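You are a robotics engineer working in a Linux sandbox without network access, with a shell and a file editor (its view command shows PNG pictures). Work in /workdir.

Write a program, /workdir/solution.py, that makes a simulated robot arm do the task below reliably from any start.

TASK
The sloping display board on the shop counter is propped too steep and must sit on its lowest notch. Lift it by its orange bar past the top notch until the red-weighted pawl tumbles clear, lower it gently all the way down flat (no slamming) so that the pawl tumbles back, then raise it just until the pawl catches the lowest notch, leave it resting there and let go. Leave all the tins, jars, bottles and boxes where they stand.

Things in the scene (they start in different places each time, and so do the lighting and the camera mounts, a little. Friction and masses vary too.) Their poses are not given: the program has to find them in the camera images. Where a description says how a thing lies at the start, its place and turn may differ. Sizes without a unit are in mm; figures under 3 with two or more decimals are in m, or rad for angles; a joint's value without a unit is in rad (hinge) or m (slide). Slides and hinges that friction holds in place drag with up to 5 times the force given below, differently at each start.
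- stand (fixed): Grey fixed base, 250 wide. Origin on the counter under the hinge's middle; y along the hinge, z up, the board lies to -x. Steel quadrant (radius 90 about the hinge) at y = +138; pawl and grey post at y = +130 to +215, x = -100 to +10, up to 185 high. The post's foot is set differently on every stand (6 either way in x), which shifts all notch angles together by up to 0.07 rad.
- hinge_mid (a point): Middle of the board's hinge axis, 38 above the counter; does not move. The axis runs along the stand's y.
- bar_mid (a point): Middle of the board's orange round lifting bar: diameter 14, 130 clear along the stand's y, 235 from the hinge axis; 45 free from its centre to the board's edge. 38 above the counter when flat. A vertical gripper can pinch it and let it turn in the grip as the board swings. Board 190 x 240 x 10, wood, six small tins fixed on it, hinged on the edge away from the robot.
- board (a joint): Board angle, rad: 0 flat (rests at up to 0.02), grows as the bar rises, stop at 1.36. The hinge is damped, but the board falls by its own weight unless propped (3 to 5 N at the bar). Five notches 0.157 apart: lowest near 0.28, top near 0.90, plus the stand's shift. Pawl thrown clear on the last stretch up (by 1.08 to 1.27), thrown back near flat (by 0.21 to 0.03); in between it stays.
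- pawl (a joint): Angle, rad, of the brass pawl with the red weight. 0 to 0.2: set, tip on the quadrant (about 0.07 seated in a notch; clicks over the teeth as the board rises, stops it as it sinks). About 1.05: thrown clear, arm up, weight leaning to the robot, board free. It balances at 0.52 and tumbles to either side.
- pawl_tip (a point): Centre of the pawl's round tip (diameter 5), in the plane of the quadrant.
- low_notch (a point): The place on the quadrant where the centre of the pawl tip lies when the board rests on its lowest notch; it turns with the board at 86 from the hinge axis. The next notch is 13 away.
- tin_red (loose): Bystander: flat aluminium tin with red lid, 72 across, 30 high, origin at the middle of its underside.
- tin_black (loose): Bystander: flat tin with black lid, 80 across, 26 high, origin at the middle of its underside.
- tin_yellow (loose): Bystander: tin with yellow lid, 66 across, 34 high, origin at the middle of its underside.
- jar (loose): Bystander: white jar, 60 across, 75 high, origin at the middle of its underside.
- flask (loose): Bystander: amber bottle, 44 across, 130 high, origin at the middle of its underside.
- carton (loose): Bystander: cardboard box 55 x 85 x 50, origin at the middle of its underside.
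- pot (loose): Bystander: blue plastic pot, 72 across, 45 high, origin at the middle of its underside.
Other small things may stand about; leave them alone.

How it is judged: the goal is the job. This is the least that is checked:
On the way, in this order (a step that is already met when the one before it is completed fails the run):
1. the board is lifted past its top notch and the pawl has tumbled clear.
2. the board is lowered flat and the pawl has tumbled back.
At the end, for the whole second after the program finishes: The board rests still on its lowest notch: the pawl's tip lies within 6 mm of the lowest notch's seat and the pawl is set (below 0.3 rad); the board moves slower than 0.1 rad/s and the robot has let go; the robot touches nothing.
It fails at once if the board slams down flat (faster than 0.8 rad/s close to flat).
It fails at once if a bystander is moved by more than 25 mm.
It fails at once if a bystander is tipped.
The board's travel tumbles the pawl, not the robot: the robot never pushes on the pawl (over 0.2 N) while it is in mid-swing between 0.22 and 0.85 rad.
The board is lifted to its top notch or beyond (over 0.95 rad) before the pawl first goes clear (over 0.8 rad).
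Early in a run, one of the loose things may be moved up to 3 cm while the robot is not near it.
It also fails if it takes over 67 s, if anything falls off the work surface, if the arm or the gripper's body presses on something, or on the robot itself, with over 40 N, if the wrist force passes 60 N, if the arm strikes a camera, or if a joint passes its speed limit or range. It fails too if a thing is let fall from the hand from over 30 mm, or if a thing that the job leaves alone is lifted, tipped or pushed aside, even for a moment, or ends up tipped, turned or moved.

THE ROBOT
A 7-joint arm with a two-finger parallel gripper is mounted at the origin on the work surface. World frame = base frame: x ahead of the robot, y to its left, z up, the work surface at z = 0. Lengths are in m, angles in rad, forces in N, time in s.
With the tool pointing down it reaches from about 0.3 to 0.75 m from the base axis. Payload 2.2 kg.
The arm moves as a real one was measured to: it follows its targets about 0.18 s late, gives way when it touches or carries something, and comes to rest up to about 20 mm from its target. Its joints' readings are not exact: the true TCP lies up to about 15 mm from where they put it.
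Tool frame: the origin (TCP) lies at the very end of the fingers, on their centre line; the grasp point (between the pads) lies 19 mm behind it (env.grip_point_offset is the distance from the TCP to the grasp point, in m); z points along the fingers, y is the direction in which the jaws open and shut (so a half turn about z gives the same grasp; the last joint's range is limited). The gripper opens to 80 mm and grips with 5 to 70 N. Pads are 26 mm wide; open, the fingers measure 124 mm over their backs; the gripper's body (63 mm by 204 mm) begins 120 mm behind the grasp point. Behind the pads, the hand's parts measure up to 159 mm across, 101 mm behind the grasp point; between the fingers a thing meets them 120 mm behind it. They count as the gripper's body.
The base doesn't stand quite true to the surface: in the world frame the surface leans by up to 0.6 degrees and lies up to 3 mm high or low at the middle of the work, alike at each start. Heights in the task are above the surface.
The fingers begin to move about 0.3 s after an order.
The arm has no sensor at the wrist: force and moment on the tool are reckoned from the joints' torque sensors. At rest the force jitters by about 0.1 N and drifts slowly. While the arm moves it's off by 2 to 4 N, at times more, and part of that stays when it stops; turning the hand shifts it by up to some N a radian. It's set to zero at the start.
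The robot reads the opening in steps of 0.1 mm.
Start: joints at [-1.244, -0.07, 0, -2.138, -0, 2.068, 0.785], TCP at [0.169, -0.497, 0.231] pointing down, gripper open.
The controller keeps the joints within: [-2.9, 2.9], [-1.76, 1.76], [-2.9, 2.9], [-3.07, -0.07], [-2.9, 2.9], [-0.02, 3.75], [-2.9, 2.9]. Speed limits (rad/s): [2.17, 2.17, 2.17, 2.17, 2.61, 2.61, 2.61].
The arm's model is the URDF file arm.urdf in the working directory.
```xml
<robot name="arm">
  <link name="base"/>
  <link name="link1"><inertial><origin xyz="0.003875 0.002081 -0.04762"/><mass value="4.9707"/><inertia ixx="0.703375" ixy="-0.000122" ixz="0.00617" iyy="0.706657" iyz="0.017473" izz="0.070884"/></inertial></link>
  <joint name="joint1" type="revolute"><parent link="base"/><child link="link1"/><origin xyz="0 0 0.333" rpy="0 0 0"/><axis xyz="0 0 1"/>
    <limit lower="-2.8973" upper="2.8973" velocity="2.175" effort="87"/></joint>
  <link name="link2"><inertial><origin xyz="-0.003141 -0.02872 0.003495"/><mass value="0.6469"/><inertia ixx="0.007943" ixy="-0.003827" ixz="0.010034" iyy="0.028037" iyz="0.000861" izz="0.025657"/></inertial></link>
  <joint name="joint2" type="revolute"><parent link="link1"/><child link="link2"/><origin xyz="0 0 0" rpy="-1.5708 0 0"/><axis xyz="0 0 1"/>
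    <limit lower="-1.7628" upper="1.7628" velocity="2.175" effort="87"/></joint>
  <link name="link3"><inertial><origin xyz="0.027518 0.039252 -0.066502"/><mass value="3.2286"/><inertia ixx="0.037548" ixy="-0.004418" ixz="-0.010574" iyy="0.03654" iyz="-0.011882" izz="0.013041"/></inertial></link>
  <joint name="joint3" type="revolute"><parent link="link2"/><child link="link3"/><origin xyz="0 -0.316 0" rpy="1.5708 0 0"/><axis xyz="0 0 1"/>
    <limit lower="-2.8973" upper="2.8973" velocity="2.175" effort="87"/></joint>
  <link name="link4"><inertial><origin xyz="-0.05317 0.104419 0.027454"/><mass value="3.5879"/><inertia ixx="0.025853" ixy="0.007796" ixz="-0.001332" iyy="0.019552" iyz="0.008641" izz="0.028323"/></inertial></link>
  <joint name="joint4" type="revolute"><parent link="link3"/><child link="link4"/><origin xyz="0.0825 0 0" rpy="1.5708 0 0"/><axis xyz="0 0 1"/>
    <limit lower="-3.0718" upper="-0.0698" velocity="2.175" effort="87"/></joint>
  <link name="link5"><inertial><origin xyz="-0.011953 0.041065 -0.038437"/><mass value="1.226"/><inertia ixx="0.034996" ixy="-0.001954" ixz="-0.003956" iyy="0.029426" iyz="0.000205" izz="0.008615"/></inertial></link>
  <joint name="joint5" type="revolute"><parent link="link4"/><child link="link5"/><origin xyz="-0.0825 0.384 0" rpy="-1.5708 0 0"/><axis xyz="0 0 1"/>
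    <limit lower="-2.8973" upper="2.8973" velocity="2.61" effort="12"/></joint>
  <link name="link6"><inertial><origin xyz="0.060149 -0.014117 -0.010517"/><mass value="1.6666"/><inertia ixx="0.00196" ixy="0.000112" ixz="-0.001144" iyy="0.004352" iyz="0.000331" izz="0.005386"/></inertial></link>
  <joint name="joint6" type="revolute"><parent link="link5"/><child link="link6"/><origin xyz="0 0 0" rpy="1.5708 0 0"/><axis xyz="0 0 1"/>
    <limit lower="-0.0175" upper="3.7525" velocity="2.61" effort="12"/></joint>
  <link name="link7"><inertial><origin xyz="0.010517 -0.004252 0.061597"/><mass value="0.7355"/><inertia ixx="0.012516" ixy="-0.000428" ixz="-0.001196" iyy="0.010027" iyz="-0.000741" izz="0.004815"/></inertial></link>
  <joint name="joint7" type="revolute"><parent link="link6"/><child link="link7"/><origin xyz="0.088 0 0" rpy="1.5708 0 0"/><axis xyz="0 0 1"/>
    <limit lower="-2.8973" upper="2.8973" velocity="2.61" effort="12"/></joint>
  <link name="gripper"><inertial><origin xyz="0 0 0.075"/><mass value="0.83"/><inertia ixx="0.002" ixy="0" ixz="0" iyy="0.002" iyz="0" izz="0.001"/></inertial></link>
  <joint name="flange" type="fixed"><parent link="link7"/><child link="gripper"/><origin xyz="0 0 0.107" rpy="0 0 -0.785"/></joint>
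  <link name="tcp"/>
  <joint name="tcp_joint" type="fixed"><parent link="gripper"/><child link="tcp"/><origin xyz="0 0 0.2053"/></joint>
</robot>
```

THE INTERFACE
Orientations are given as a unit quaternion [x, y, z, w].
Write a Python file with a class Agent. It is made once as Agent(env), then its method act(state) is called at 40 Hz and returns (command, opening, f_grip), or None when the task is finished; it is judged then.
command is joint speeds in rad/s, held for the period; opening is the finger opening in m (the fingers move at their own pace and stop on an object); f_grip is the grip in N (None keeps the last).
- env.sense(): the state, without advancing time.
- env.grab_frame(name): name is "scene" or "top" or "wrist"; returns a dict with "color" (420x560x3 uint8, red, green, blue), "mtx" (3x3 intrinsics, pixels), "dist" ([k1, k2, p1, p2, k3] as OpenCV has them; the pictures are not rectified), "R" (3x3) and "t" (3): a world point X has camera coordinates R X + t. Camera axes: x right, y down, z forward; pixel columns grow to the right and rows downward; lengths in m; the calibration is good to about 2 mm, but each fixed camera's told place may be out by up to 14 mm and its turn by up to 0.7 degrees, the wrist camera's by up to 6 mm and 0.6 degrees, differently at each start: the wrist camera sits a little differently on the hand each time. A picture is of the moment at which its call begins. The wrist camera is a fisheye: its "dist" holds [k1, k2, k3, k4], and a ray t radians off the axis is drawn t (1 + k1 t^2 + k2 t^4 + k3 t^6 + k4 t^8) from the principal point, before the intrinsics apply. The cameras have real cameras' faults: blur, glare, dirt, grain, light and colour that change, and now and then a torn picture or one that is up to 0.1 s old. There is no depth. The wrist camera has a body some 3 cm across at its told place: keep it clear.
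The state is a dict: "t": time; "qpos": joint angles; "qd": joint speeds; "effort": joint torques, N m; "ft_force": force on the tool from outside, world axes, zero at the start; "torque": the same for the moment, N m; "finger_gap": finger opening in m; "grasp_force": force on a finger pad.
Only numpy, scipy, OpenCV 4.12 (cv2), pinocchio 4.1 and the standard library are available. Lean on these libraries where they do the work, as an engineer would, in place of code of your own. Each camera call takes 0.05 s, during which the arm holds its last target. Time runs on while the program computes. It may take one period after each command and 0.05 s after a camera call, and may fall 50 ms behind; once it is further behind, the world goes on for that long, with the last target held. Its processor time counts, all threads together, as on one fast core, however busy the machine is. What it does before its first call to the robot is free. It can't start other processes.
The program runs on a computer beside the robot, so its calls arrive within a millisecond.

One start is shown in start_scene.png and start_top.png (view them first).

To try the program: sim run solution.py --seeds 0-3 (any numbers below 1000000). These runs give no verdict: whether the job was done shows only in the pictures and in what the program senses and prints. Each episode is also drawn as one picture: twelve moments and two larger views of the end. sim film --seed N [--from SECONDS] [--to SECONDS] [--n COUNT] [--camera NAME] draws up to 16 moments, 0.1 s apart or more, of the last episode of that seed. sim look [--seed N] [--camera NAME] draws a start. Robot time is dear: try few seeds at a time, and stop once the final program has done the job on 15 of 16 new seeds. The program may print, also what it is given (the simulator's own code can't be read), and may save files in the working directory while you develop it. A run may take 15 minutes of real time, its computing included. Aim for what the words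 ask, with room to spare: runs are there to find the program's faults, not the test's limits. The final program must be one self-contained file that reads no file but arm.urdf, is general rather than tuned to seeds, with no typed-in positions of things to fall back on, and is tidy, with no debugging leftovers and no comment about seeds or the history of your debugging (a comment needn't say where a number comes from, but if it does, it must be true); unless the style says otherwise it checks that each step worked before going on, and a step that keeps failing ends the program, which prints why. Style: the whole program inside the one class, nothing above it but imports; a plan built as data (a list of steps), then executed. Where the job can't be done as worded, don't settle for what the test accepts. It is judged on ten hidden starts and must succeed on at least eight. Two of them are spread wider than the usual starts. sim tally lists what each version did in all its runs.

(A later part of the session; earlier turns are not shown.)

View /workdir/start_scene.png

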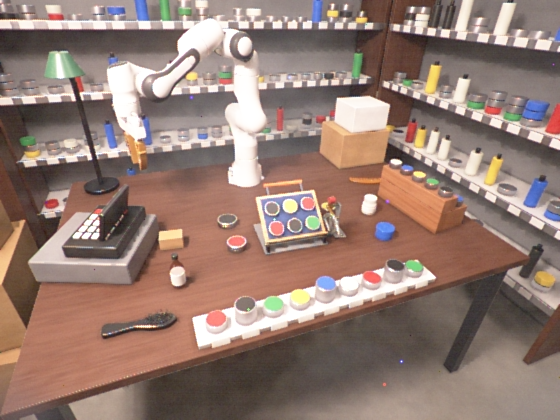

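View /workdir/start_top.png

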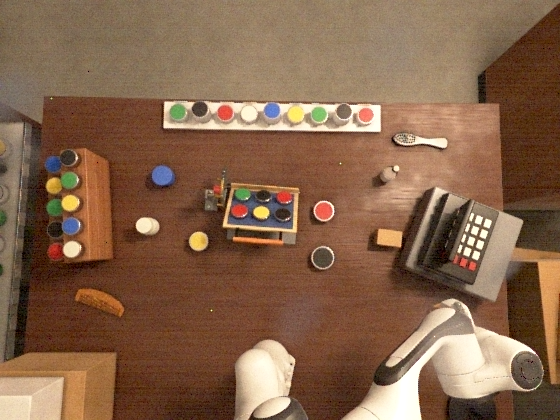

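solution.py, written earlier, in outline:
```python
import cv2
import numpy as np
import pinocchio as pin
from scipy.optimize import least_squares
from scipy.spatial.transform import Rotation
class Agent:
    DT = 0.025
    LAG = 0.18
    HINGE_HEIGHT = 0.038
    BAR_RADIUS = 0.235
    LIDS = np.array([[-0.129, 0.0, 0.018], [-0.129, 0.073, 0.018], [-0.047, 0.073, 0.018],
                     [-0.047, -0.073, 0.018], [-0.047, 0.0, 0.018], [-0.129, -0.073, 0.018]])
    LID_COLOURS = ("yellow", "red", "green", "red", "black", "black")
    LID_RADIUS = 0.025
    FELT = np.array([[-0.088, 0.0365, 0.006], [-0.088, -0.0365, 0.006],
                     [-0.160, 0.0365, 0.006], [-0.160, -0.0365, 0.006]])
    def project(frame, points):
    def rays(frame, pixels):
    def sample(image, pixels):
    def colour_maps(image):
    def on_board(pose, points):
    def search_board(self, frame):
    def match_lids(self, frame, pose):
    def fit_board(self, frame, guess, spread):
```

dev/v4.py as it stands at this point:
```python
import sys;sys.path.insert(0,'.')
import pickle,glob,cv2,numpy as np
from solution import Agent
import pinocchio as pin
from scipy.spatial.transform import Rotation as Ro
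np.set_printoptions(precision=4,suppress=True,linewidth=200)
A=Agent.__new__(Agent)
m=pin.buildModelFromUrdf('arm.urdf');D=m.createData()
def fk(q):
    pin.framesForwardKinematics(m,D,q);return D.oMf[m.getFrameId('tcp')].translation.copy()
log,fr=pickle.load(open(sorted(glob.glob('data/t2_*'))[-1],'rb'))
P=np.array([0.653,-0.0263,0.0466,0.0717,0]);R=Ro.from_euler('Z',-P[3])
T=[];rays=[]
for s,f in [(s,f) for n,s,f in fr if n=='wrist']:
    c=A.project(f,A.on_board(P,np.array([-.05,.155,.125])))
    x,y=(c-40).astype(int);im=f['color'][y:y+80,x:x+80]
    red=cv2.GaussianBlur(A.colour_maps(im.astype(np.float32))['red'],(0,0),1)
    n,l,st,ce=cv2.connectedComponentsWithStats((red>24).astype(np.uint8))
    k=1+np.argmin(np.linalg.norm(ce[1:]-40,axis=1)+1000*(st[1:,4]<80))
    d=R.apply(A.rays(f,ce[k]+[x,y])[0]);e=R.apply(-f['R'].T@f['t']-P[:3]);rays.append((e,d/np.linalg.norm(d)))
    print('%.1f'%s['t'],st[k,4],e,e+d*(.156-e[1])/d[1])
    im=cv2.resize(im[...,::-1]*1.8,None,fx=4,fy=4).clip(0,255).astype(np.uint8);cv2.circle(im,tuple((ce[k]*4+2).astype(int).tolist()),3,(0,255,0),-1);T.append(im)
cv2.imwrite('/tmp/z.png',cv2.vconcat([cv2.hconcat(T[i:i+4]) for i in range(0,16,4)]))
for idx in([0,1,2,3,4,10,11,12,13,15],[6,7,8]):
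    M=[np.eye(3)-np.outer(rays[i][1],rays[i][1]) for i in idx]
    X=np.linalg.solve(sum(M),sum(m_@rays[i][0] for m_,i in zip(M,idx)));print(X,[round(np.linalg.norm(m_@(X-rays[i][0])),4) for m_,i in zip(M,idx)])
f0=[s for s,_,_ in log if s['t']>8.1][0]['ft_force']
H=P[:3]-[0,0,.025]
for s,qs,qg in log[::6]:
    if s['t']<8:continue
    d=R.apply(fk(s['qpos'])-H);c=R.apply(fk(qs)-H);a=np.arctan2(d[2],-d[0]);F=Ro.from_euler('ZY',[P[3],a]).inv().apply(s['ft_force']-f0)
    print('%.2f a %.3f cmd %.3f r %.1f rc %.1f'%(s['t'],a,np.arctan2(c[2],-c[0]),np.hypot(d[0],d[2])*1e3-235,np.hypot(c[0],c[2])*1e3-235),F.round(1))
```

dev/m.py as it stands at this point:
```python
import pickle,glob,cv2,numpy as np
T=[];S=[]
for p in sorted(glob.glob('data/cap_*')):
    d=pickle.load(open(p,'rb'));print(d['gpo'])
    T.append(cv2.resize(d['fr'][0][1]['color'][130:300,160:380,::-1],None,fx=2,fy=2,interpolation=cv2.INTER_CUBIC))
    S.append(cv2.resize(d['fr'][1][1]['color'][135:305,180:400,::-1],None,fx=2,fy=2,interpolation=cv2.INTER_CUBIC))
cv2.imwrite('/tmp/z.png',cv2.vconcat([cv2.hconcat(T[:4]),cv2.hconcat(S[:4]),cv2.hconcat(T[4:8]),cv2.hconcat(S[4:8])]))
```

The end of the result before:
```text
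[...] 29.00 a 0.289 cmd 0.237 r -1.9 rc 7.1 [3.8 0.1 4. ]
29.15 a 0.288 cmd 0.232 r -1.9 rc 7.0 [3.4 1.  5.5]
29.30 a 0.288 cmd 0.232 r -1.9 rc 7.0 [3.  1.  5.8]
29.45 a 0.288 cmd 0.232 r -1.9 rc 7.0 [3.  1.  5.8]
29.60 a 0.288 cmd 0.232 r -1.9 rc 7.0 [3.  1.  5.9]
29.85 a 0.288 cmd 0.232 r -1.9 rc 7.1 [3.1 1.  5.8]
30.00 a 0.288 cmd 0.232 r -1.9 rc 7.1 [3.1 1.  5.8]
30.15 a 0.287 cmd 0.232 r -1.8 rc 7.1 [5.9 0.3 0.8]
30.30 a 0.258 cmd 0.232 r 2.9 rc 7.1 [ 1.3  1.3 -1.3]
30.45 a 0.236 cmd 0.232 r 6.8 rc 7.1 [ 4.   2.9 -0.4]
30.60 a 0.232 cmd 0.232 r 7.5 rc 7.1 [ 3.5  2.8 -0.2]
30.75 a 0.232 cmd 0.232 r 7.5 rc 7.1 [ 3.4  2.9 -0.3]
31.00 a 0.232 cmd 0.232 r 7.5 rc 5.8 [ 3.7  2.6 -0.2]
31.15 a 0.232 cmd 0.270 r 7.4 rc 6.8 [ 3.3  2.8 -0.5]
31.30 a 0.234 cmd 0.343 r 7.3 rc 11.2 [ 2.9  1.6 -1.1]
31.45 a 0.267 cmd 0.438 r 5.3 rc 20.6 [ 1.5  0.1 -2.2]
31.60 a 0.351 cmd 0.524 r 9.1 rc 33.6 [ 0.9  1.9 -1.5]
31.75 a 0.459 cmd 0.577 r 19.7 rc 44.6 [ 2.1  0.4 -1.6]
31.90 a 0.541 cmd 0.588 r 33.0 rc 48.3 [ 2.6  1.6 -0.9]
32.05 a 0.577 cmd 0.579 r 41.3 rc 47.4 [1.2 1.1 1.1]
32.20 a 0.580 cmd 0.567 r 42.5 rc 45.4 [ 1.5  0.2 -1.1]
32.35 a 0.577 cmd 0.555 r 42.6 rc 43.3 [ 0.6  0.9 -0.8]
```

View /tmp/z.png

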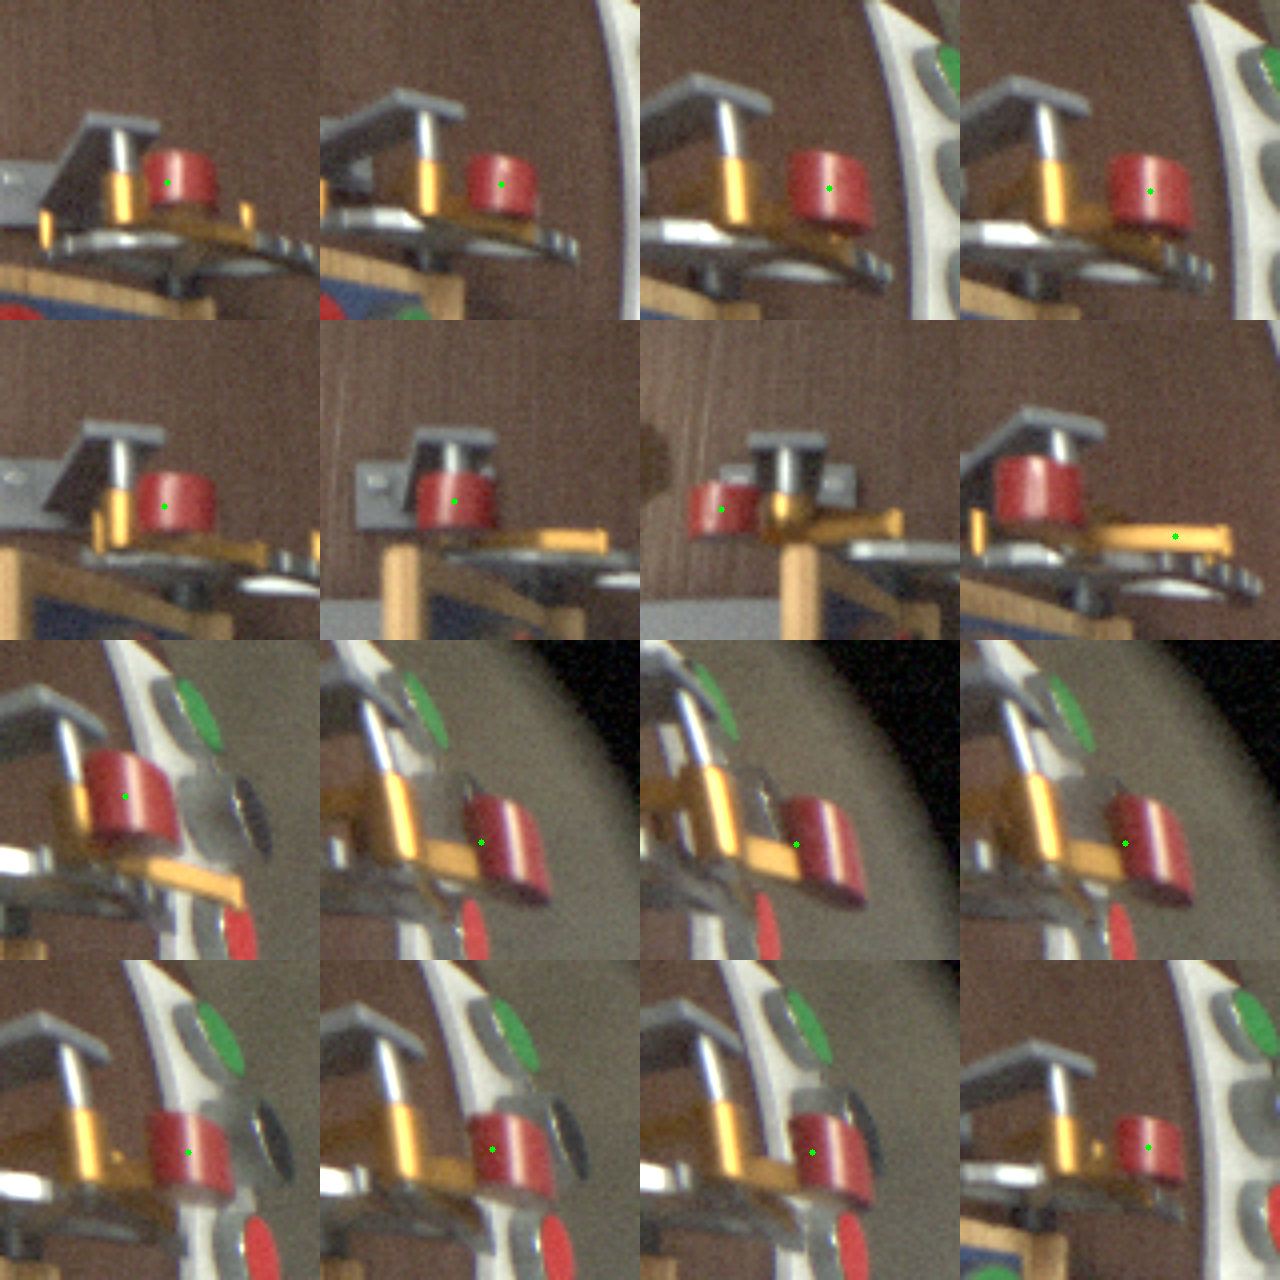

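```bash
cd /workdir; sed -i "s/A.colour_maps(im.astype(np.float32))\['red'\]/im.astype(np.float32)@np.float32([1,-2,1])/; s/red>24/red>30/; s/^for s,qs,qg in log\[::6\]/for s,qs,qg in []/; s/\[6,7,8\]/[6,7,8]/" dev/v4.py; python3 dev/v4.py
```

```text
4.1 83 [-0.1391  0.0507  0.3705] [-0.0318  0.156   0.1101]
5.9 198 [-0.2021  0.0844  0.3434] [-0.0229  0.156   0.0995]
8.2 122 [-0.1951  0.0833  0.2855] [-0.0316  0.156   0.1056]
9.5 132 [-0.193   0.0835  0.2865] [-0.0293  0.156   0.1042]
11.4 120 [-0.1221  0.0818  0.3579] [-0.0308  0.156   0.098 ]
13.1 105 [-0.0925  0.0814  0.3757] [-0.0493  0.156   0.0919]
14.7 81 [-0.0595  0.0809  0.3891] [-0.0773  0.156   0.0773]
16.9 125 [-0.1659  0.0833  0.3216] [-0.058   0.156   0.0982]
19.1 130 [-0.2227  0.0848  0.2273] [-0.0488  0.156   0.1218]
20.8 111 [-0.228   0.0844  0.1796] [-0.0239  0.156   0.1201]
23.1 111 [-0.2301  0.0847  0.1642] [-0.0213  0.156   0.1209]
24.9 110 [-0.2253  0.0838  0.1802] [-0.0228  0.156   0.1201]
27.4 128 [-0.2176  0.0838  0.2386] [-0.0298  0.156   0.1135]
29.7 121 [-0.2224  0.0843  0.2258] [-0.0264  0.156   0.114 ]
30.8 114 [-0.2301  0.0856  0.2157] [-0.0252  0.156   0.1158]
32.4 90 [-0.2322  0.0838  0.3103] [-0.0246  0.156   0.1028]
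[-0.0417  0.1497  0.1229] [np.float64(0.0043), np.float64(0.0015), np.float64(0.0042), np.float64(0.0033), np.float64(0.0022), np.float64(0.0022), np.float64(0.0027), np.float64(0.0018), np.float64(0.0007), np.float64(0.0022)]
[-0.0752  0.1435  0.1368] [np.float64(0.0022), np.float64(0.0013), np.float64(0.0019)]
```

```bash
cd /workdir; python3 - <<'E'
s=open('dev/v4.py').read()
s=s.replace("T=[];rays=[]","T=[];rays=[];MAN=iter([(181,178),(502,185),(831,192),(1151,194),(176,504),(456,502),(723,509),(1038,490),(131,802),(511,848),(826,850),(1153,850),(191,1156),(512,1157),(831,1160),(1151,1150)])")
s=s.replace("    d=R.apply(A.rays","    ce[k]=(np.array(next(MAN))%320-1.5)/4\n    d=R.apply(A.rays")
open('dev/v4.py','w').write(s)
E
python3 dev/v4.py | tail -2
```

```text
[-0.0459  0.146   0.1309] [np.float64(0.0011), np.float64(0.0007), np.float64(0.0004), np.float64(0.0009), np.float64(0.0016), np.float64(0.0018), np.float64(0.0007), np.float64(0.0004), np.float64(0.0002), np.float64(0.0018)]
[-0.0791  0.1441  0.1303] [np.float64(0.0016), np.float64(0.0019), np.float64(0.0008)]
```

```bash
cd /workdir; cat > solution.py <<'E'
from collections import Counter, deque

import cv2
import numpy as np
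import pinocchio as pin
from scipy.optimize import least_squares
from scipy.spatial.transform import Rotation


class Agent:
    """Resets the ratcheted display board to its lowest notch.

    The coloured lids on the board serve as a marker. A fixed camera finds them roughly, and
    the wrist camera then measures the board relative to the hand, which takes out the errors
    of the joint readings. A board pose is [hinge x, y, z, stand yaw, board angle].

    Steps are generators of robot commands. A step whose check fails raises RuntimeError.
    """

    # The board, in its own frame: origin at the hinge's middle, axes as the stand's when flat.
    HINGE_HEIGHT = 0.038
    BAR = np.array([-0.235, 0.0, 0.0])
    LIDS = np.array([[-0.1275, 0.0, 0.018], [-0.1275, 0.073, 0.018],
                     [-0.0455, 0.073, 0.018], [-0.0455, -0.073, 0.018]])
    LID_COLOURS = ("yellow", "red", "green", "red")
    LID_RADIUS = 0.025
    FELT = np.array([[x, y, 0.006] for x in (-0.087, -0.160) for y in (-0.0365, 0.0365)])

    # The ratchet.
    NOTCH_PITCH = 0.157
    LOWEST_NOTCH_RANGE = (0.175, 0.385)  # above flat, with room for measuring error
    CLEAR_ANGLE = 1.29                   # past the pawl's throw, short of the board's stop
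    WEIGHT_MIDWAY = np.array([-0.061, 0.146, 0.131])  # red weight between set and clear

    # The robot.
    PERIOD = 0.025
    LAG = 0.18
    MAX_JOINT_SPEED = 1.6
    TRIM_LIMIT = np.array([0.03, 0.03, 0.03, 0.06, 0.06, 0.06])
    TRAVEL_HEIGHT = 0.31
    OPENING = 0.038      # narrow enough for a finger to pass between bar and board
    GRIP_FORCE = 20.0
    GRIP_DEPTH = 0.027   # the bar rolls towards the fingertips as it turns, so grip deep
    FORCE_LIMIT = 25.0
    CONTACT_FORCE = 7.0  # change from carrying the board to pressing it lightly on a support
    LANDING_SPEED = 0.1

    MAX_TRIES = 3
    DEADLINE = 58.0

    def __init__(self, env):
        self.env = env
        self.model = pin.buildModelFromUrdf("arm.urdf")
        self.data = self.model.createData()
        self.tcp = self.model.getFrameId("tcp")

        self.state = env.sense()
        self.q_sent = self.state["qpos"].copy()
        self.q_goal = self.q_sent.copy()
        hand = self.hand()
        self.yaw = np.arctan2(hand.rotation[1, 0], hand.rotation[0, 0]) - np.pi / 2
        self.goals = deque([hand.translation], maxlen=round(self.LAG / self.PERIOD) + 1)
        self.trim = np.zeros(6)
        self.force_zero = np.zeros(3)
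        self.opening = self.OPENING

        self.pose = None          # latest board pose
        self.pivot = None         # centre of the TCP's arc while the bar is held
        self.propped_angle = None
        self.notch = None         # board angle of the lowest notch
        self.notch_ceiling = None
        self.failures = Counter()
        self.program = self.execute(self.make_plan())

    def act(self, state):
        self.state = state
        return next(self.program, None)

    # ------------------------------------------------------------------ plan

    def make_plan(self):
        """Each step: its name, its action, and the step to go back to if it fails."""
        return [
            ("find board", self.find_board, "find board"),
            ("hover over bar", self.hover_over_bar, "find board"),
            ("grip bar", self.grip_bar, "hover over bar"),
            ("throw pawl clear", self.throw_pawl_clear, "throw pawl clear"),
            ("lower board", self.lower_board, "throw pawl clear"),
            ("lay flat", self.lay_flat, "lay flat"),
            ("raise past notch", self.raise_past_notch, "raise past notch"),
            ("rest on notch", self.rest_on_notch, "raise past notch"),
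            ("let go", self.let_go, "let go"),
            ("inspect", self.inspect, "hover over bar"),
        ]

    def execute(self, plan):
        names = [name for name, _, _ in plan]
        index = 0
        while index < len(plan):
            name, action, back_to = plan[index]
            try:
                yield from action()
                index += 1
            except RuntimeError as reason:
                self.failures[name] += 1
                print(f"'{name}' failed: {reason}")
                late = self.state["t"] > self.DEADLINE
                if late or self.failures[name] >= self.MAX_TRIES:
                    print(f"Giving up: '{name}'", "ran out of time." if late else "keeps failing.")
                    yield from self.stop_safely()
                    return
                if self.pivot is not None and not self.holding():
                    self.pivot, back_to = None, "hover over bar"
                index = names.index(back_to)
        print(f"Done: the board rests on its lowest notch, at {self.pose[4]:.2f} rad.")

    def stop_safely(self):
        """Sets the board down on whatever supports it first, and only then lets go."""
        try:
            if self.holding():
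                yield from self.land(-0.1)
            if self.pose is not None:
                yield from self.let_go()
        except RuntimeError as reason:
            print(f"Stopped where it is: {reason}")

    @staticmethod
    def require(condition, complaint):
        if not condition:
            raise RuntimeError(complaint)

    # ----------------------------------------------------------------- steps

    def find_board(self):
        yield from self.pause(0.1)
        for camera in ("top", "scene"):
            pose = self.locate_board(self.picture(camera), height_spread=0.003)
            if pose is not None:
                self.pose = pose
                return
        raise RuntimeError("neither fixed camera shows the board")

    def hover_over_bar(self):
        self.opening = self.OPENING
        yield from self.pause(0.6 if self.state["finger_gap"] < self.OPENING / 2 else 0.0)
        yield from self.travel(np.r_[self.goals[-1][:2], self.TRAVEL_HEIGHT], self.yaw)
        yield from self.travel(np.r_[self.bar_position()[:2], self.TRAVEL_HEIGHT], self.pose[3])
        yield from self.pause(0.5)
        pose = self.locate_board(self.picture("wrist"), height_spread=0.02)
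        self.require(pose is not None and np.linalg.norm(pose[:3] - self.pose[:3]) < 0.1,
                     "the wrist camera does not show the board")
        self.pose = pose

    def grip_bar(self):
        yield from self.approach(self.bar_position() + [0, 0, 0.03], self.pose[3])
        self.measure_board(spread=0.01)
        if self.propped_angle is None:
            self.propped_angle = self.pose[4]
        yield from self.approach(self.bar_position() - [0, 0, self.GRIP_DEPTH], self.pose[3])
        self.force_zero = self.state["ft_force"].copy()
        self.opening = 0.0
        yield from self.pause(1.0)
        self.require(self.holding(), "the fingers did not close on the bar")
        self.anchor()

    def throw_pawl_clear(self):
        extra = 0.025 * self.failures["throw pawl clear"]
        yield from self.swing(self.CLEAR_ANGLE + extra, speed=0.3)
        self.require(not self.pawl_is_set(), "the pawl has not tumbled clear")

    def lower_board(self):
        yield from self.swing(0.15, speed=0.27)
        self.anchor()
        self.require(self.pose[4] < 0.22, "the board did not come down")

    def lay_flat(self):
        yield from self.land(-0.15)
        self.anchor()
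        flat = self.pose[4]
        self.require(abs(flat) < 0.06, f"the board stopped at {flat:.2f} rad")
        self.require(self.pawl_is_set(), "the pawl has not tumbled back")
        # The board started on a notch, so the lowest is a whole number of pitches below that.
        floor, self.notch_ceiling = flat + np.array(self.LOWEST_NOTCH_RANGE)
        self.notch = floor + (self.propped_angle - floor) % self.NOTCH_PITCH

    def raise_past_notch(self):
        target = self.notch + self.NOTCH_PITCH / 2
        yield from self.swing(target, speed=0.15)
        self.anchor()
        self.require(abs(self.pose[4] - target) < 0.03,
                     f"the board is at {self.pose[4]:.2f} rad, not {target:.2f}")

    def rest_on_notch(self):
        try:
            yield from self.land(self.notch - 0.05)
        except RuntimeError:
            # On stands at the end of the range, the first notch may be one pitch higher.
            if self.notch + self.NOTCH_PITCH < self.notch_ceiling:
                self.notch += self.NOTCH_PITCH
            raise
        self.anchor()
        self.require_on_notch()

    def let_go(self):
        self.opening, self.pivot = self.OPENING, None
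        yield from self.pause(0.9)
        self.require(self.state["finger_gap"] > 0.8 * self.OPENING, "the fingers did not open")
        self.rebase()
        yield from self.travel(self.goals[-1] + [0, 0, 0.09], self.yaw)

    def inspect(self):
        yield from self.pause(0.5)
        self.measure_board(spread=0.003)
        self.require_on_notch()
        self.require(self.pawl_is_set(), "the pawl is not set")

    def require_on_notch(self):
        self.require(abs(self.pose[4] - self.notch) < 0.05,
                     f"the board rests at {self.pose[4]:.2f} rad, not {self.notch:.2f}")

    # ------------------------------------------------------ moving the board

    def holding(self):
        return 0.006 < self.state["finger_gap"] < 0.018 and self.state["grasp_force"] > 5.0

    def anchor(self):
        """Ties the hand's arc to the board angle in view, allowing for roll in the grip."""
        self.measure_board(spread=0.003)
        self.pivot = self.hand().translation - self.board_turn(self.pose[4]).apply(self.BAR)

    def board_turn(self, angle):
        return Rotation.from_euler("ZY", [self.pose[3], angle])

    def hand_angle(self):
        arm = self.board_turn(0.0).inv().apply(self.hand().translation - self.pivot)
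        return np.arctan2(arm[2], -arm[0])

    def lifting_direction(self, angle):
        return self.board_turn(angle).apply([0.0, 0.0, 1.0])

    def follow_arc(self, angle, gain):
        """Tracks position along the bar's arc and yields to force across it."""
        self.require(self.holding(), "the bar has left the grip")
        force, tangent = self.force(), self.lifting_direction(angle)
        along = np.outer(tangent, tangent)
        self.trim[:3] += 0.001 * self.PERIOD * (force - along @ force)
        return self.drive(self.pivot + self.board_turn(angle).apply(self.BAR), gain * along)

    def swing(self, target, speed):
        self.rebase()
        start = self.hand_angle()
        for share in np.r_[self.ramp(max(abs(target - start) / speed, 0.8)), np.ones(28)]:
            self.require(np.linalg.norm(self.force()) < self.FORCE_LIMIT, "the board is blocked")
            yield self.follow_arc(start + share * (target - start), gain=1.5)

    def land(self, lowest):
        """Lowers the board slowly until something takes its weight, but not below `lowest`."""
        self.rebase()
        angle = self.hand_angle()
        carried = min(self.force() @ self.lifting_direction(angle), 0.0)
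        recent = deque([angle], maxlen=8)
        while True:
            recent.append(self.hand_angle())
            support = self.force() @ self.lifting_direction(angle) - carried
            stalled = len(recent) == recent.maxlen and recent[0] - recent[-1] < 0.004
            if (stalled and support > self.CONTACT_FORCE) or support > self.FORCE_LIMIT:
                break
            self.require(recent[-1] > lowest and angle > lowest - 0.2, "nothing took the board's weight")
            angle -= self.LANDING_SPEED * self.PERIOD
            yield self.follow_arc(angle, gain=0.0)
        for _ in self.ramp(0.5):
            yield self.follow_arc(angle + self.LANDING_SPEED * self.LAG, gain=0.0)

    # -------------------------------------------------------- moving the arm

    def hand(self):
        return pin.updateFramePlacement(self.model, self.posed(self.state["qpos"]), self.tcp).copy()

    def posed(self, q):
        pin.forwardKinematics(self.model, self.data, q)
        return self.data

    def force(self):
        return self.state["ft_force"] - self.force_zero

    def ramp(self, duration):
        share = np.linspace(0.0, 1.0, round(duration / self.PERIOD) + 1)[1:]
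        return share * share * (3 - 2 * share)

    def rebase(self):
        """Moves the goal to where the hand is, without changing what the arm is told."""
        here = self.hand().translation
        self.trim[:3] += self.goals[-1] - here
        self.goals.extend([here] * self.goals.maxlen)

    def drive(self, position, gain):
        """One command towards `position`, tool down and jaws along `self.yaw`.

        The arm sags and sticks, so a trim integrates its error, at the rates in the matrix `gain`.
        """
        rotation = Rotation.from_euler("ZX", [self.yaw + np.pi / 2, np.pi]).as_matrix()
        self.goals.append(position)
        if gain.any():
            hand = self.hand()
            self.trim[:3] += self.PERIOD * gain @ (self.goals[0] - hand.translation)
            self.trim[3:] += self.PERIOD * 1.5 * pin.log3(rotation @ hand.rotation.T)
        self.trim = np.clip(self.trim, -self.TRIM_LIMIT, self.TRIM_LIMIT)
        position, rotation = position + self.trim[:3], pin.exp3(self.trim[3:]) @ rotation

        for _ in range(2):
            jacobian = pin.computeFrameJacobian(self.model, self.data, self.q_goal, self.tcp,
                                                pin.LOCAL_WORLD_ALIGNED)
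            jacobian[:, 2] = 0.0  # joint 3 stays put, which keeps the elbow up
            now = self.data.oMf[self.tcp]
            error = np.r_[position - now.translation, pin.log3(rotation @ now.rotation.T)]
            self.q_goal = np.clip(self.q_goal + np.linalg.lstsq(jacobian, error, rcond=0.01)[0],
                                  self.model.lowerPositionLimit + 0.05,
                                  self.model.upperPositionLimit - 0.05)
        speeds = (self.q_goal - self.q_sent) / self.PERIOD
        speeds /= max(1.0, np.abs(speeds).max() / self.MAX_JOINT_SPEED)
        self.q_sent += speeds * self.PERIOD
        return speeds, self.opening, self.GRIP_FORCE

    def pause(self, duration):
        for _ in self.ramp(duration):
            yield self.drive(self.goals[-1], np.zeros((3, 3)))

    def travel(self, position, yaw):
        """A quick move through free space, curving round the robot's base."""
        start, end = (np.array([np.hypot(x, y), np.arctan2(y, x), z, turn])
                      for (x, y, z), turn in ((self.goals[-1], self.yaw), (position, yaw)))
        duration = max(0.8, np.max(np.abs(end - start) / [0.15, 0.6, 0.15, 1.0]))
        for share in self.ramp(duration):
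            radius, bearing, z, self.yaw = start + share * (end - start)
            waypoint = np.array([radius * np.cos(bearing), radius * np.sin(bearing), z])
            yield self.drive(waypoint, np.zeros((3, 3)))

    def approach(self, position, yaw):
        """A slow, straight and exact move that stops if the hand meets anything."""
        start, start_yaw = self.goals[-1], self.yaw
        self.force_zero = self.state["ft_force"].copy()
        duration = max(1.3, np.linalg.norm(position - start) / 0.09)
        for share in np.r_[self.ramp(duration), np.ones(32)]:
            self.require(self.force()[2] < 12.0, "the hand met something on the way down")
            self.yaw = start_yaw + share * (yaw - start_yaw)
            yield self.drive(start + share * (position - start), 2.5 * np.eye(3))
        self.require(np.linalg.norm(self.hand().translation - position) < 0.006,
                     "the hand did not reach its place")

    # ---------------------------------------------------------------- seeing

    def picture(self, camera):
        frame = self.env.grab_frame(camera)
        return dict(frame, color=frame["color"].astype(np.float32),
                    lens=cv2.fisheye if camera == "wrist" else cv2)

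    @staticmethod
    def project(frame, points):
        local = points.reshape(-1, 1, 3) @ frame["R"].T + frame["t"]
        pixels, _ = frame["lens"].projectPoints(local, np.zeros(3), np.zeros(3),
                                                frame["mtx"], frame["dist"])
        return pixels.reshape(points.shape[:-1] + (2,))

    @staticmethod
    def sample(image, pixels):
        return cv2.remap(image, pixels.astype(np.float32), None, cv2.INTER_LINEAR)

    @staticmethod
    def colour_maps(image):
        r, g, b = cv2.split(image)
        maps = {"red": r - np.maximum(g, b), "yellow": np.minimum(r, g) - b,
                "green": g - np.maximum(r, b), "blue": b - r}
        return {name: np.maximum(value, 0) for name, value in maps.items()}

    @staticmethod
    def on_board(pose, points):
        return pose[:3] + points @ Rotation.from_euler("ZY", pose[3:]).as_matrix().T

    def bar_position(self):
        return self.on_board(self.pose, self.BAR)

    def locate_board(self, frame, height_spread):
        """The board's pose from one picture and no earlier knowledge, or None."""
        for guess in self.guess_poses(frame):
            pose = self.fit_pose(frame, guess, [0.1, 0.1, height_spread, 1.0, 1.0], lids_needed=3)
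            if pose is not None:
                return pose
        return None

    def guess_poses(self, frame):
        """Takes each yellow spot for the yellow lid; returns the poses whose colours fit best."""
        eye = -frame["R"].T @ frame["t"]
        blur = 0.25 * self.LID_RADIUS * frame["mtx"][0, 0] / eye[2]
        maps = self.colour_maps(cv2.GaussianBlur(frame["color"], (0, 0), blur))
        yellow = maps["yellow"] - cv2.blur(maps["yellow"], (41, 41))
        rows, columns = np.nonzero((yellow == cv2.dilate(yellow, np.ones((9, 9)))) & (yellow > 5))
        if not len(rows):
            return []
        spots = np.c_[columns, rows][np.argsort(-yellow[rows, columns])[:60]].astype(float)
        flat = frame["lens"].undistortPoints(spots[:, None], frame["mtx"], frame["dist"])[:, 0]
        rays = np.c_[flat, np.ones(len(flat))] @ frame["R"]

        turns = np.mgrid[-1.4:1.41:0.1, 0.1:1.0:0.2].reshape(2, -1).T
        marks = np.r_[self.LIDS, self.FELT] @ Rotation.from_euler("ZY", turns).as_matrix().swapaxes(1, 2)
        reach = (self.HINGE_HEIGHT + marks[:, 0, 2] - eye[2]) / np.minimum(rays[:, 2:], -0.01)
        hinges = eye + rays[:, None] * reach[..., None] - marks[:, 0]
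        pixels = self.project(frame, hinges[:, :, None] + marks)
        colours = self.LID_COLOURS + ("blue",) * len(self.FELT)
        score = sum(np.log(self.sample(maps[colour], pixels[:, :, k]) + 4)
                    for k, colour in enumerate(colours))
        return [np.r_[hinges[spot, score[spot].argmax()], turns[score[spot].argmax()]]
                for spot in np.argsort(-score.max(axis=1))[:3]]

    def match_lids(self, frame, pose):
        """Looks for each lid near where `pose` puts it; returns those found and their pixels."""
        step, half, margin = 0.002, 22, 7
        y, x = np.mgrid[-half:half + 1, -half:half + 1] * step
        grid = np.dstack([x, y, np.zeros_like(x)])
        disc = (np.hypot(x, y) < self.LID_RADIUS)[margin:-margin, margin:-margin]
        disc = cv2.GaussianBlur(disc.astype(np.float32), (0, 0), 1.0)
        lids, pixels = [], []
        for lid, colour in zip(self.LIDS, self.LID_COLOURS):
            patch = self.sample(frame["color"], self.project(frame, self.on_board(pose, lid + grid)))
            match = cv2.matchTemplate(self.colour_maps(patch)[colour], disc, cv2.TM_CCOEFF_NORMED)
            if match.max() > 0.6:
                peak = cv2.moments(np.maximum(match - 0.85 * match.max(), 0))
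                centre = np.array([peak["m10"], peak["m01"]]) / peak["m00"]
                seen = lid + np.r_[(centre - margin) * step, 0.0]
                lids.append(lid)
                pixels.append(self.project(frame, self.on_board(pose, seen)))
        return np.array(lids), np.array(pixels)

    def fit_pose(self, frame, guess, spread, lids_needed):
        """Refines `guess`, trusted to within `spread`, on the lids; None if they do not fit."""
        def misfit(pose):
            miss = self.project(frame, self.on_board(pose, lids)) - pixels
            return np.r_[miss.ravel() / 0.3, (pose - guess) / spread]

        estimate = guess
        for _ in range(3):
            lids, pixels = self.match_lids(frame, estimate)
            if len(lids) < lids_needed:
                return None
            fit = least_squares(misfit, estimate, method="lm")
            estimate = fit.x
        return estimate if np.abs(fit.fun).max() < 5.0 else None

    def measure_board(self, spread):
        """Updates the pose from a few wrist pictures; the hinge is known to within `spread`."""
        guess = self.pose if self.pivot is None else np.r_[self.pose[:4], self.hand_angle()]
        spreads = [spread, spread, spread, 5 * spread, 0.3]
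        fits = [self.fit_pose(self.picture("wrist"), guess, spreads, lids_needed=2) for _ in range(3)]
        fits = [fit for fit in fits if fit is not None]
        self.require(fits, "the wrist camera cannot make out the board")
        self.pose = np.median(fits, axis=0)

    def pawl_is_set(self):
        """Whether the red weight leans away from the robot, going by a few wrist pictures."""
        shifts = np.linspace(-0.03, 0.03, 31)
        body = np.mgrid[-1:1:7j, -1:1:5j, -1:1:7j].reshape(3, -1).T
        body = body[np.hypot(body[:, 0], body[:, 2]) <= 1] * [0.011, 0.008, 0.011]
        places = self.WEIGHT_MIDWAY + np.outer(shifts, [1, 0, 0])[:, None] + body
        places = self.on_board(np.r_[self.pose[:4], 0.0], places)
        profiles = []
        for _ in range(3):
            frame = self.picture("wrist")
            r, g, b = cv2.split(self.sample(frame["color"], self.project(frame, places)))
            crimson = (r - 2 * g + b) / (r + g + b + 30)  # negative for brass
            profiles.append(np.clip(crimson, 0.0, 0.3).mean(axis=1))
        profile = np.median(profiles, axis=0)
        self.require(np.ptp(profile) > 0.03, "the wrist camera cannot make out the pawl's weight")
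        return shifts[profile.argmax()] > 0
E
cat > dev/wrap.py <<'E'
import sys
s=open('solution.py').read()+'''

import pickle,time
np.set_printoptions(precision=4,suppress=True,linewidth=200)
Base=Agent
class Agent(Base):
    def __init__(s,env):
        s.log=[];s.frames=[];s.step=''
        super().__init__(env)
    def make_plan(s):
        def w(n,a):
            def g():
                s.step=n;s.pk=0
                yield from a()
                d=''
                if s.pivot is not None:
                    d='hand %.3f depth %.1f F %s gap %.1f'%(s.hand_angle(),1e3*(s.pose[2]-s.pivot[2]),s.board_turn(s.hand_angle()).inv().apply(s.force()).round(1),1e3*s.state['finger_gap'])
                print('%5.1f %-17s'%(s.state['t'],n),s.pose.round(3),d,'pk %.0f'%s.pk, 'notch %.3f'%s.notch if n=='lay flat' else '')
            return g
        return [(n,w(n,a),b) for n,a,b in super().make_plan()]
    def picture(s,c):
        f=super().picture(c)
        s.frames.append((c,s.step,s.state['t'],None if s.pose is None else s.pose.copy(),{k:(v.astype(np.uint8) if k=='color' else v) for k,v in f.items() if k!='lens'}))
        return f
    def act(s,st):
        o=super().act(st)
        if s.pivot is not None: s.pk=max(s.pk,np.linalg.norm(s.force()))
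        s.log.append((st,s.step,s.hand_angle() if s.pivot is not None else np.nan,s.trim.copy(),s.force()))
        if o is None:
            n='data/r_%d.pkl'%(time.time()*1000);pickle.dump((s.log,s.frames),open(n,'wb'));print(n)
        return o
'''+(open(sys.argv[1]).read() if len(sys.argv)>1 else '')
open('dev/dbg.py','w').write(s)
E
cat > dev/off.py <<'E'
import sys;sys.path.insert(0,'.')
import pickle,glob,cv2,numpy as np,time
from solution import Agent
np.set_printoptions(precision=3,suppress=True,linewidth=200)
class Env:
    def sense(s): return {'qpos':np.array([-1.244,-.07,0,-2.138,0,2.068,.785]),'t':0,'ft_force':np.zeros(3),'finger_gap':.08}
    def grab_frame(s,n): return s.f
e=Env();A=Agent(e)
for p in sorted(glob.glob('data/cap_*')):
    d=pickle.load(open(p,'rb'))
    for n,e.f in d['fr'][:2]: print(n,A.locate_board(A.picture(n),.003))
log,fr=pickle.load(open(sorted(glob.glob('data/t2_*'))[-1],'rb'))
W=[(s,f) for n,s,f in fr if n=='wrist']
e.f=W[0][1];A.pose=A.locate_board(A.picture('wrist'),.02)
for s,e.f in W: print(round(s['t'],1),A.pawl_is_set(),A.locate_board(A.picture('wrist'),.02))
for o in A.travel(np.array([.4,.2,.31]),.9): A.state['qpos']=A.q_sent.copy()
print(A.q_sent,A.hand().translation)
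E
python3 dev/off.py
```

```text
top [ 0.589 -0.206  0.038 -0.773  0.479]
scene [ 0.568 -0.195  0.037 -0.758  0.439]
top [ 0.637 -0.003  0.037  0.077  0.614]
scene [ 0.652 -0.022  0.037  0.072  0.538]
top [0.635 0.043 0.038 0.432 0.434]
scene [0.628 0.053 0.036 0.426 0.376]
top [ 0.689 -0.011  0.036  0.159  0.592]
scene [0.649 0.003 0.041 0.163 0.606]
top [ 0.642 -0.112  0.036 -0.565  0.504]
scene [ 0.621 -0.113  0.04  -0.564  0.466]
top [ 0.642 -0.092  0.037 -0.371  0.487]
scene [ 0.629 -0.096  0.038 -0.359  0.451]
top [0.664 0.069 0.038 0.213 0.503]
scene [0.658 0.076 0.037 0.202 0.456]
top [ 0.636 -0.178  0.038 -0.232  0.722]
scene [ 0.609 -0.16   0.039 -0.25   0.726]
4.1 True [ 0.65  -0.028  0.047  0.072  0.581]
5.9 True [ 0.652 -0.027  0.047  0.073  0.58 ]
8.2 True [ 0.652 -0.026  0.048  0.074  0.577]
9.5 True [ 0.652 -0.027  0.048  0.073  0.579]
11.4 True [ 0.653 -0.028  0.05   0.071  0.987]
13.1 True None
14.7 False None
16.9 False [ 0.653 -0.027  0.049  0.074  0.737]
19.1 False [ 0.651 -0.026  0.047  0.07   0.273]
20.8 True [ 0.651 -0.026  0.046  0.071  0.057]
23.1 True [ 0.651 -0.026  0.046  0.071 -0.009]
24.9 True [ 0.651 -0.026  0.047  0.071  0.062]
27.4 True [ 0.651 -0.026  0.047  0.07   0.312]
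29.7 True [ 0.651 -0.026  0.047  0.07   0.259]
30.8 True [ 0.652 -0.026  0.048  0.07   0.258]
32.4 True [ 0.651 -0.026  0.046  0.07   0.264]
[ 0.464 -0.353 -0.    -2.227 -0.     1.874 -1.222] [0.4  0.2  0.31]
```

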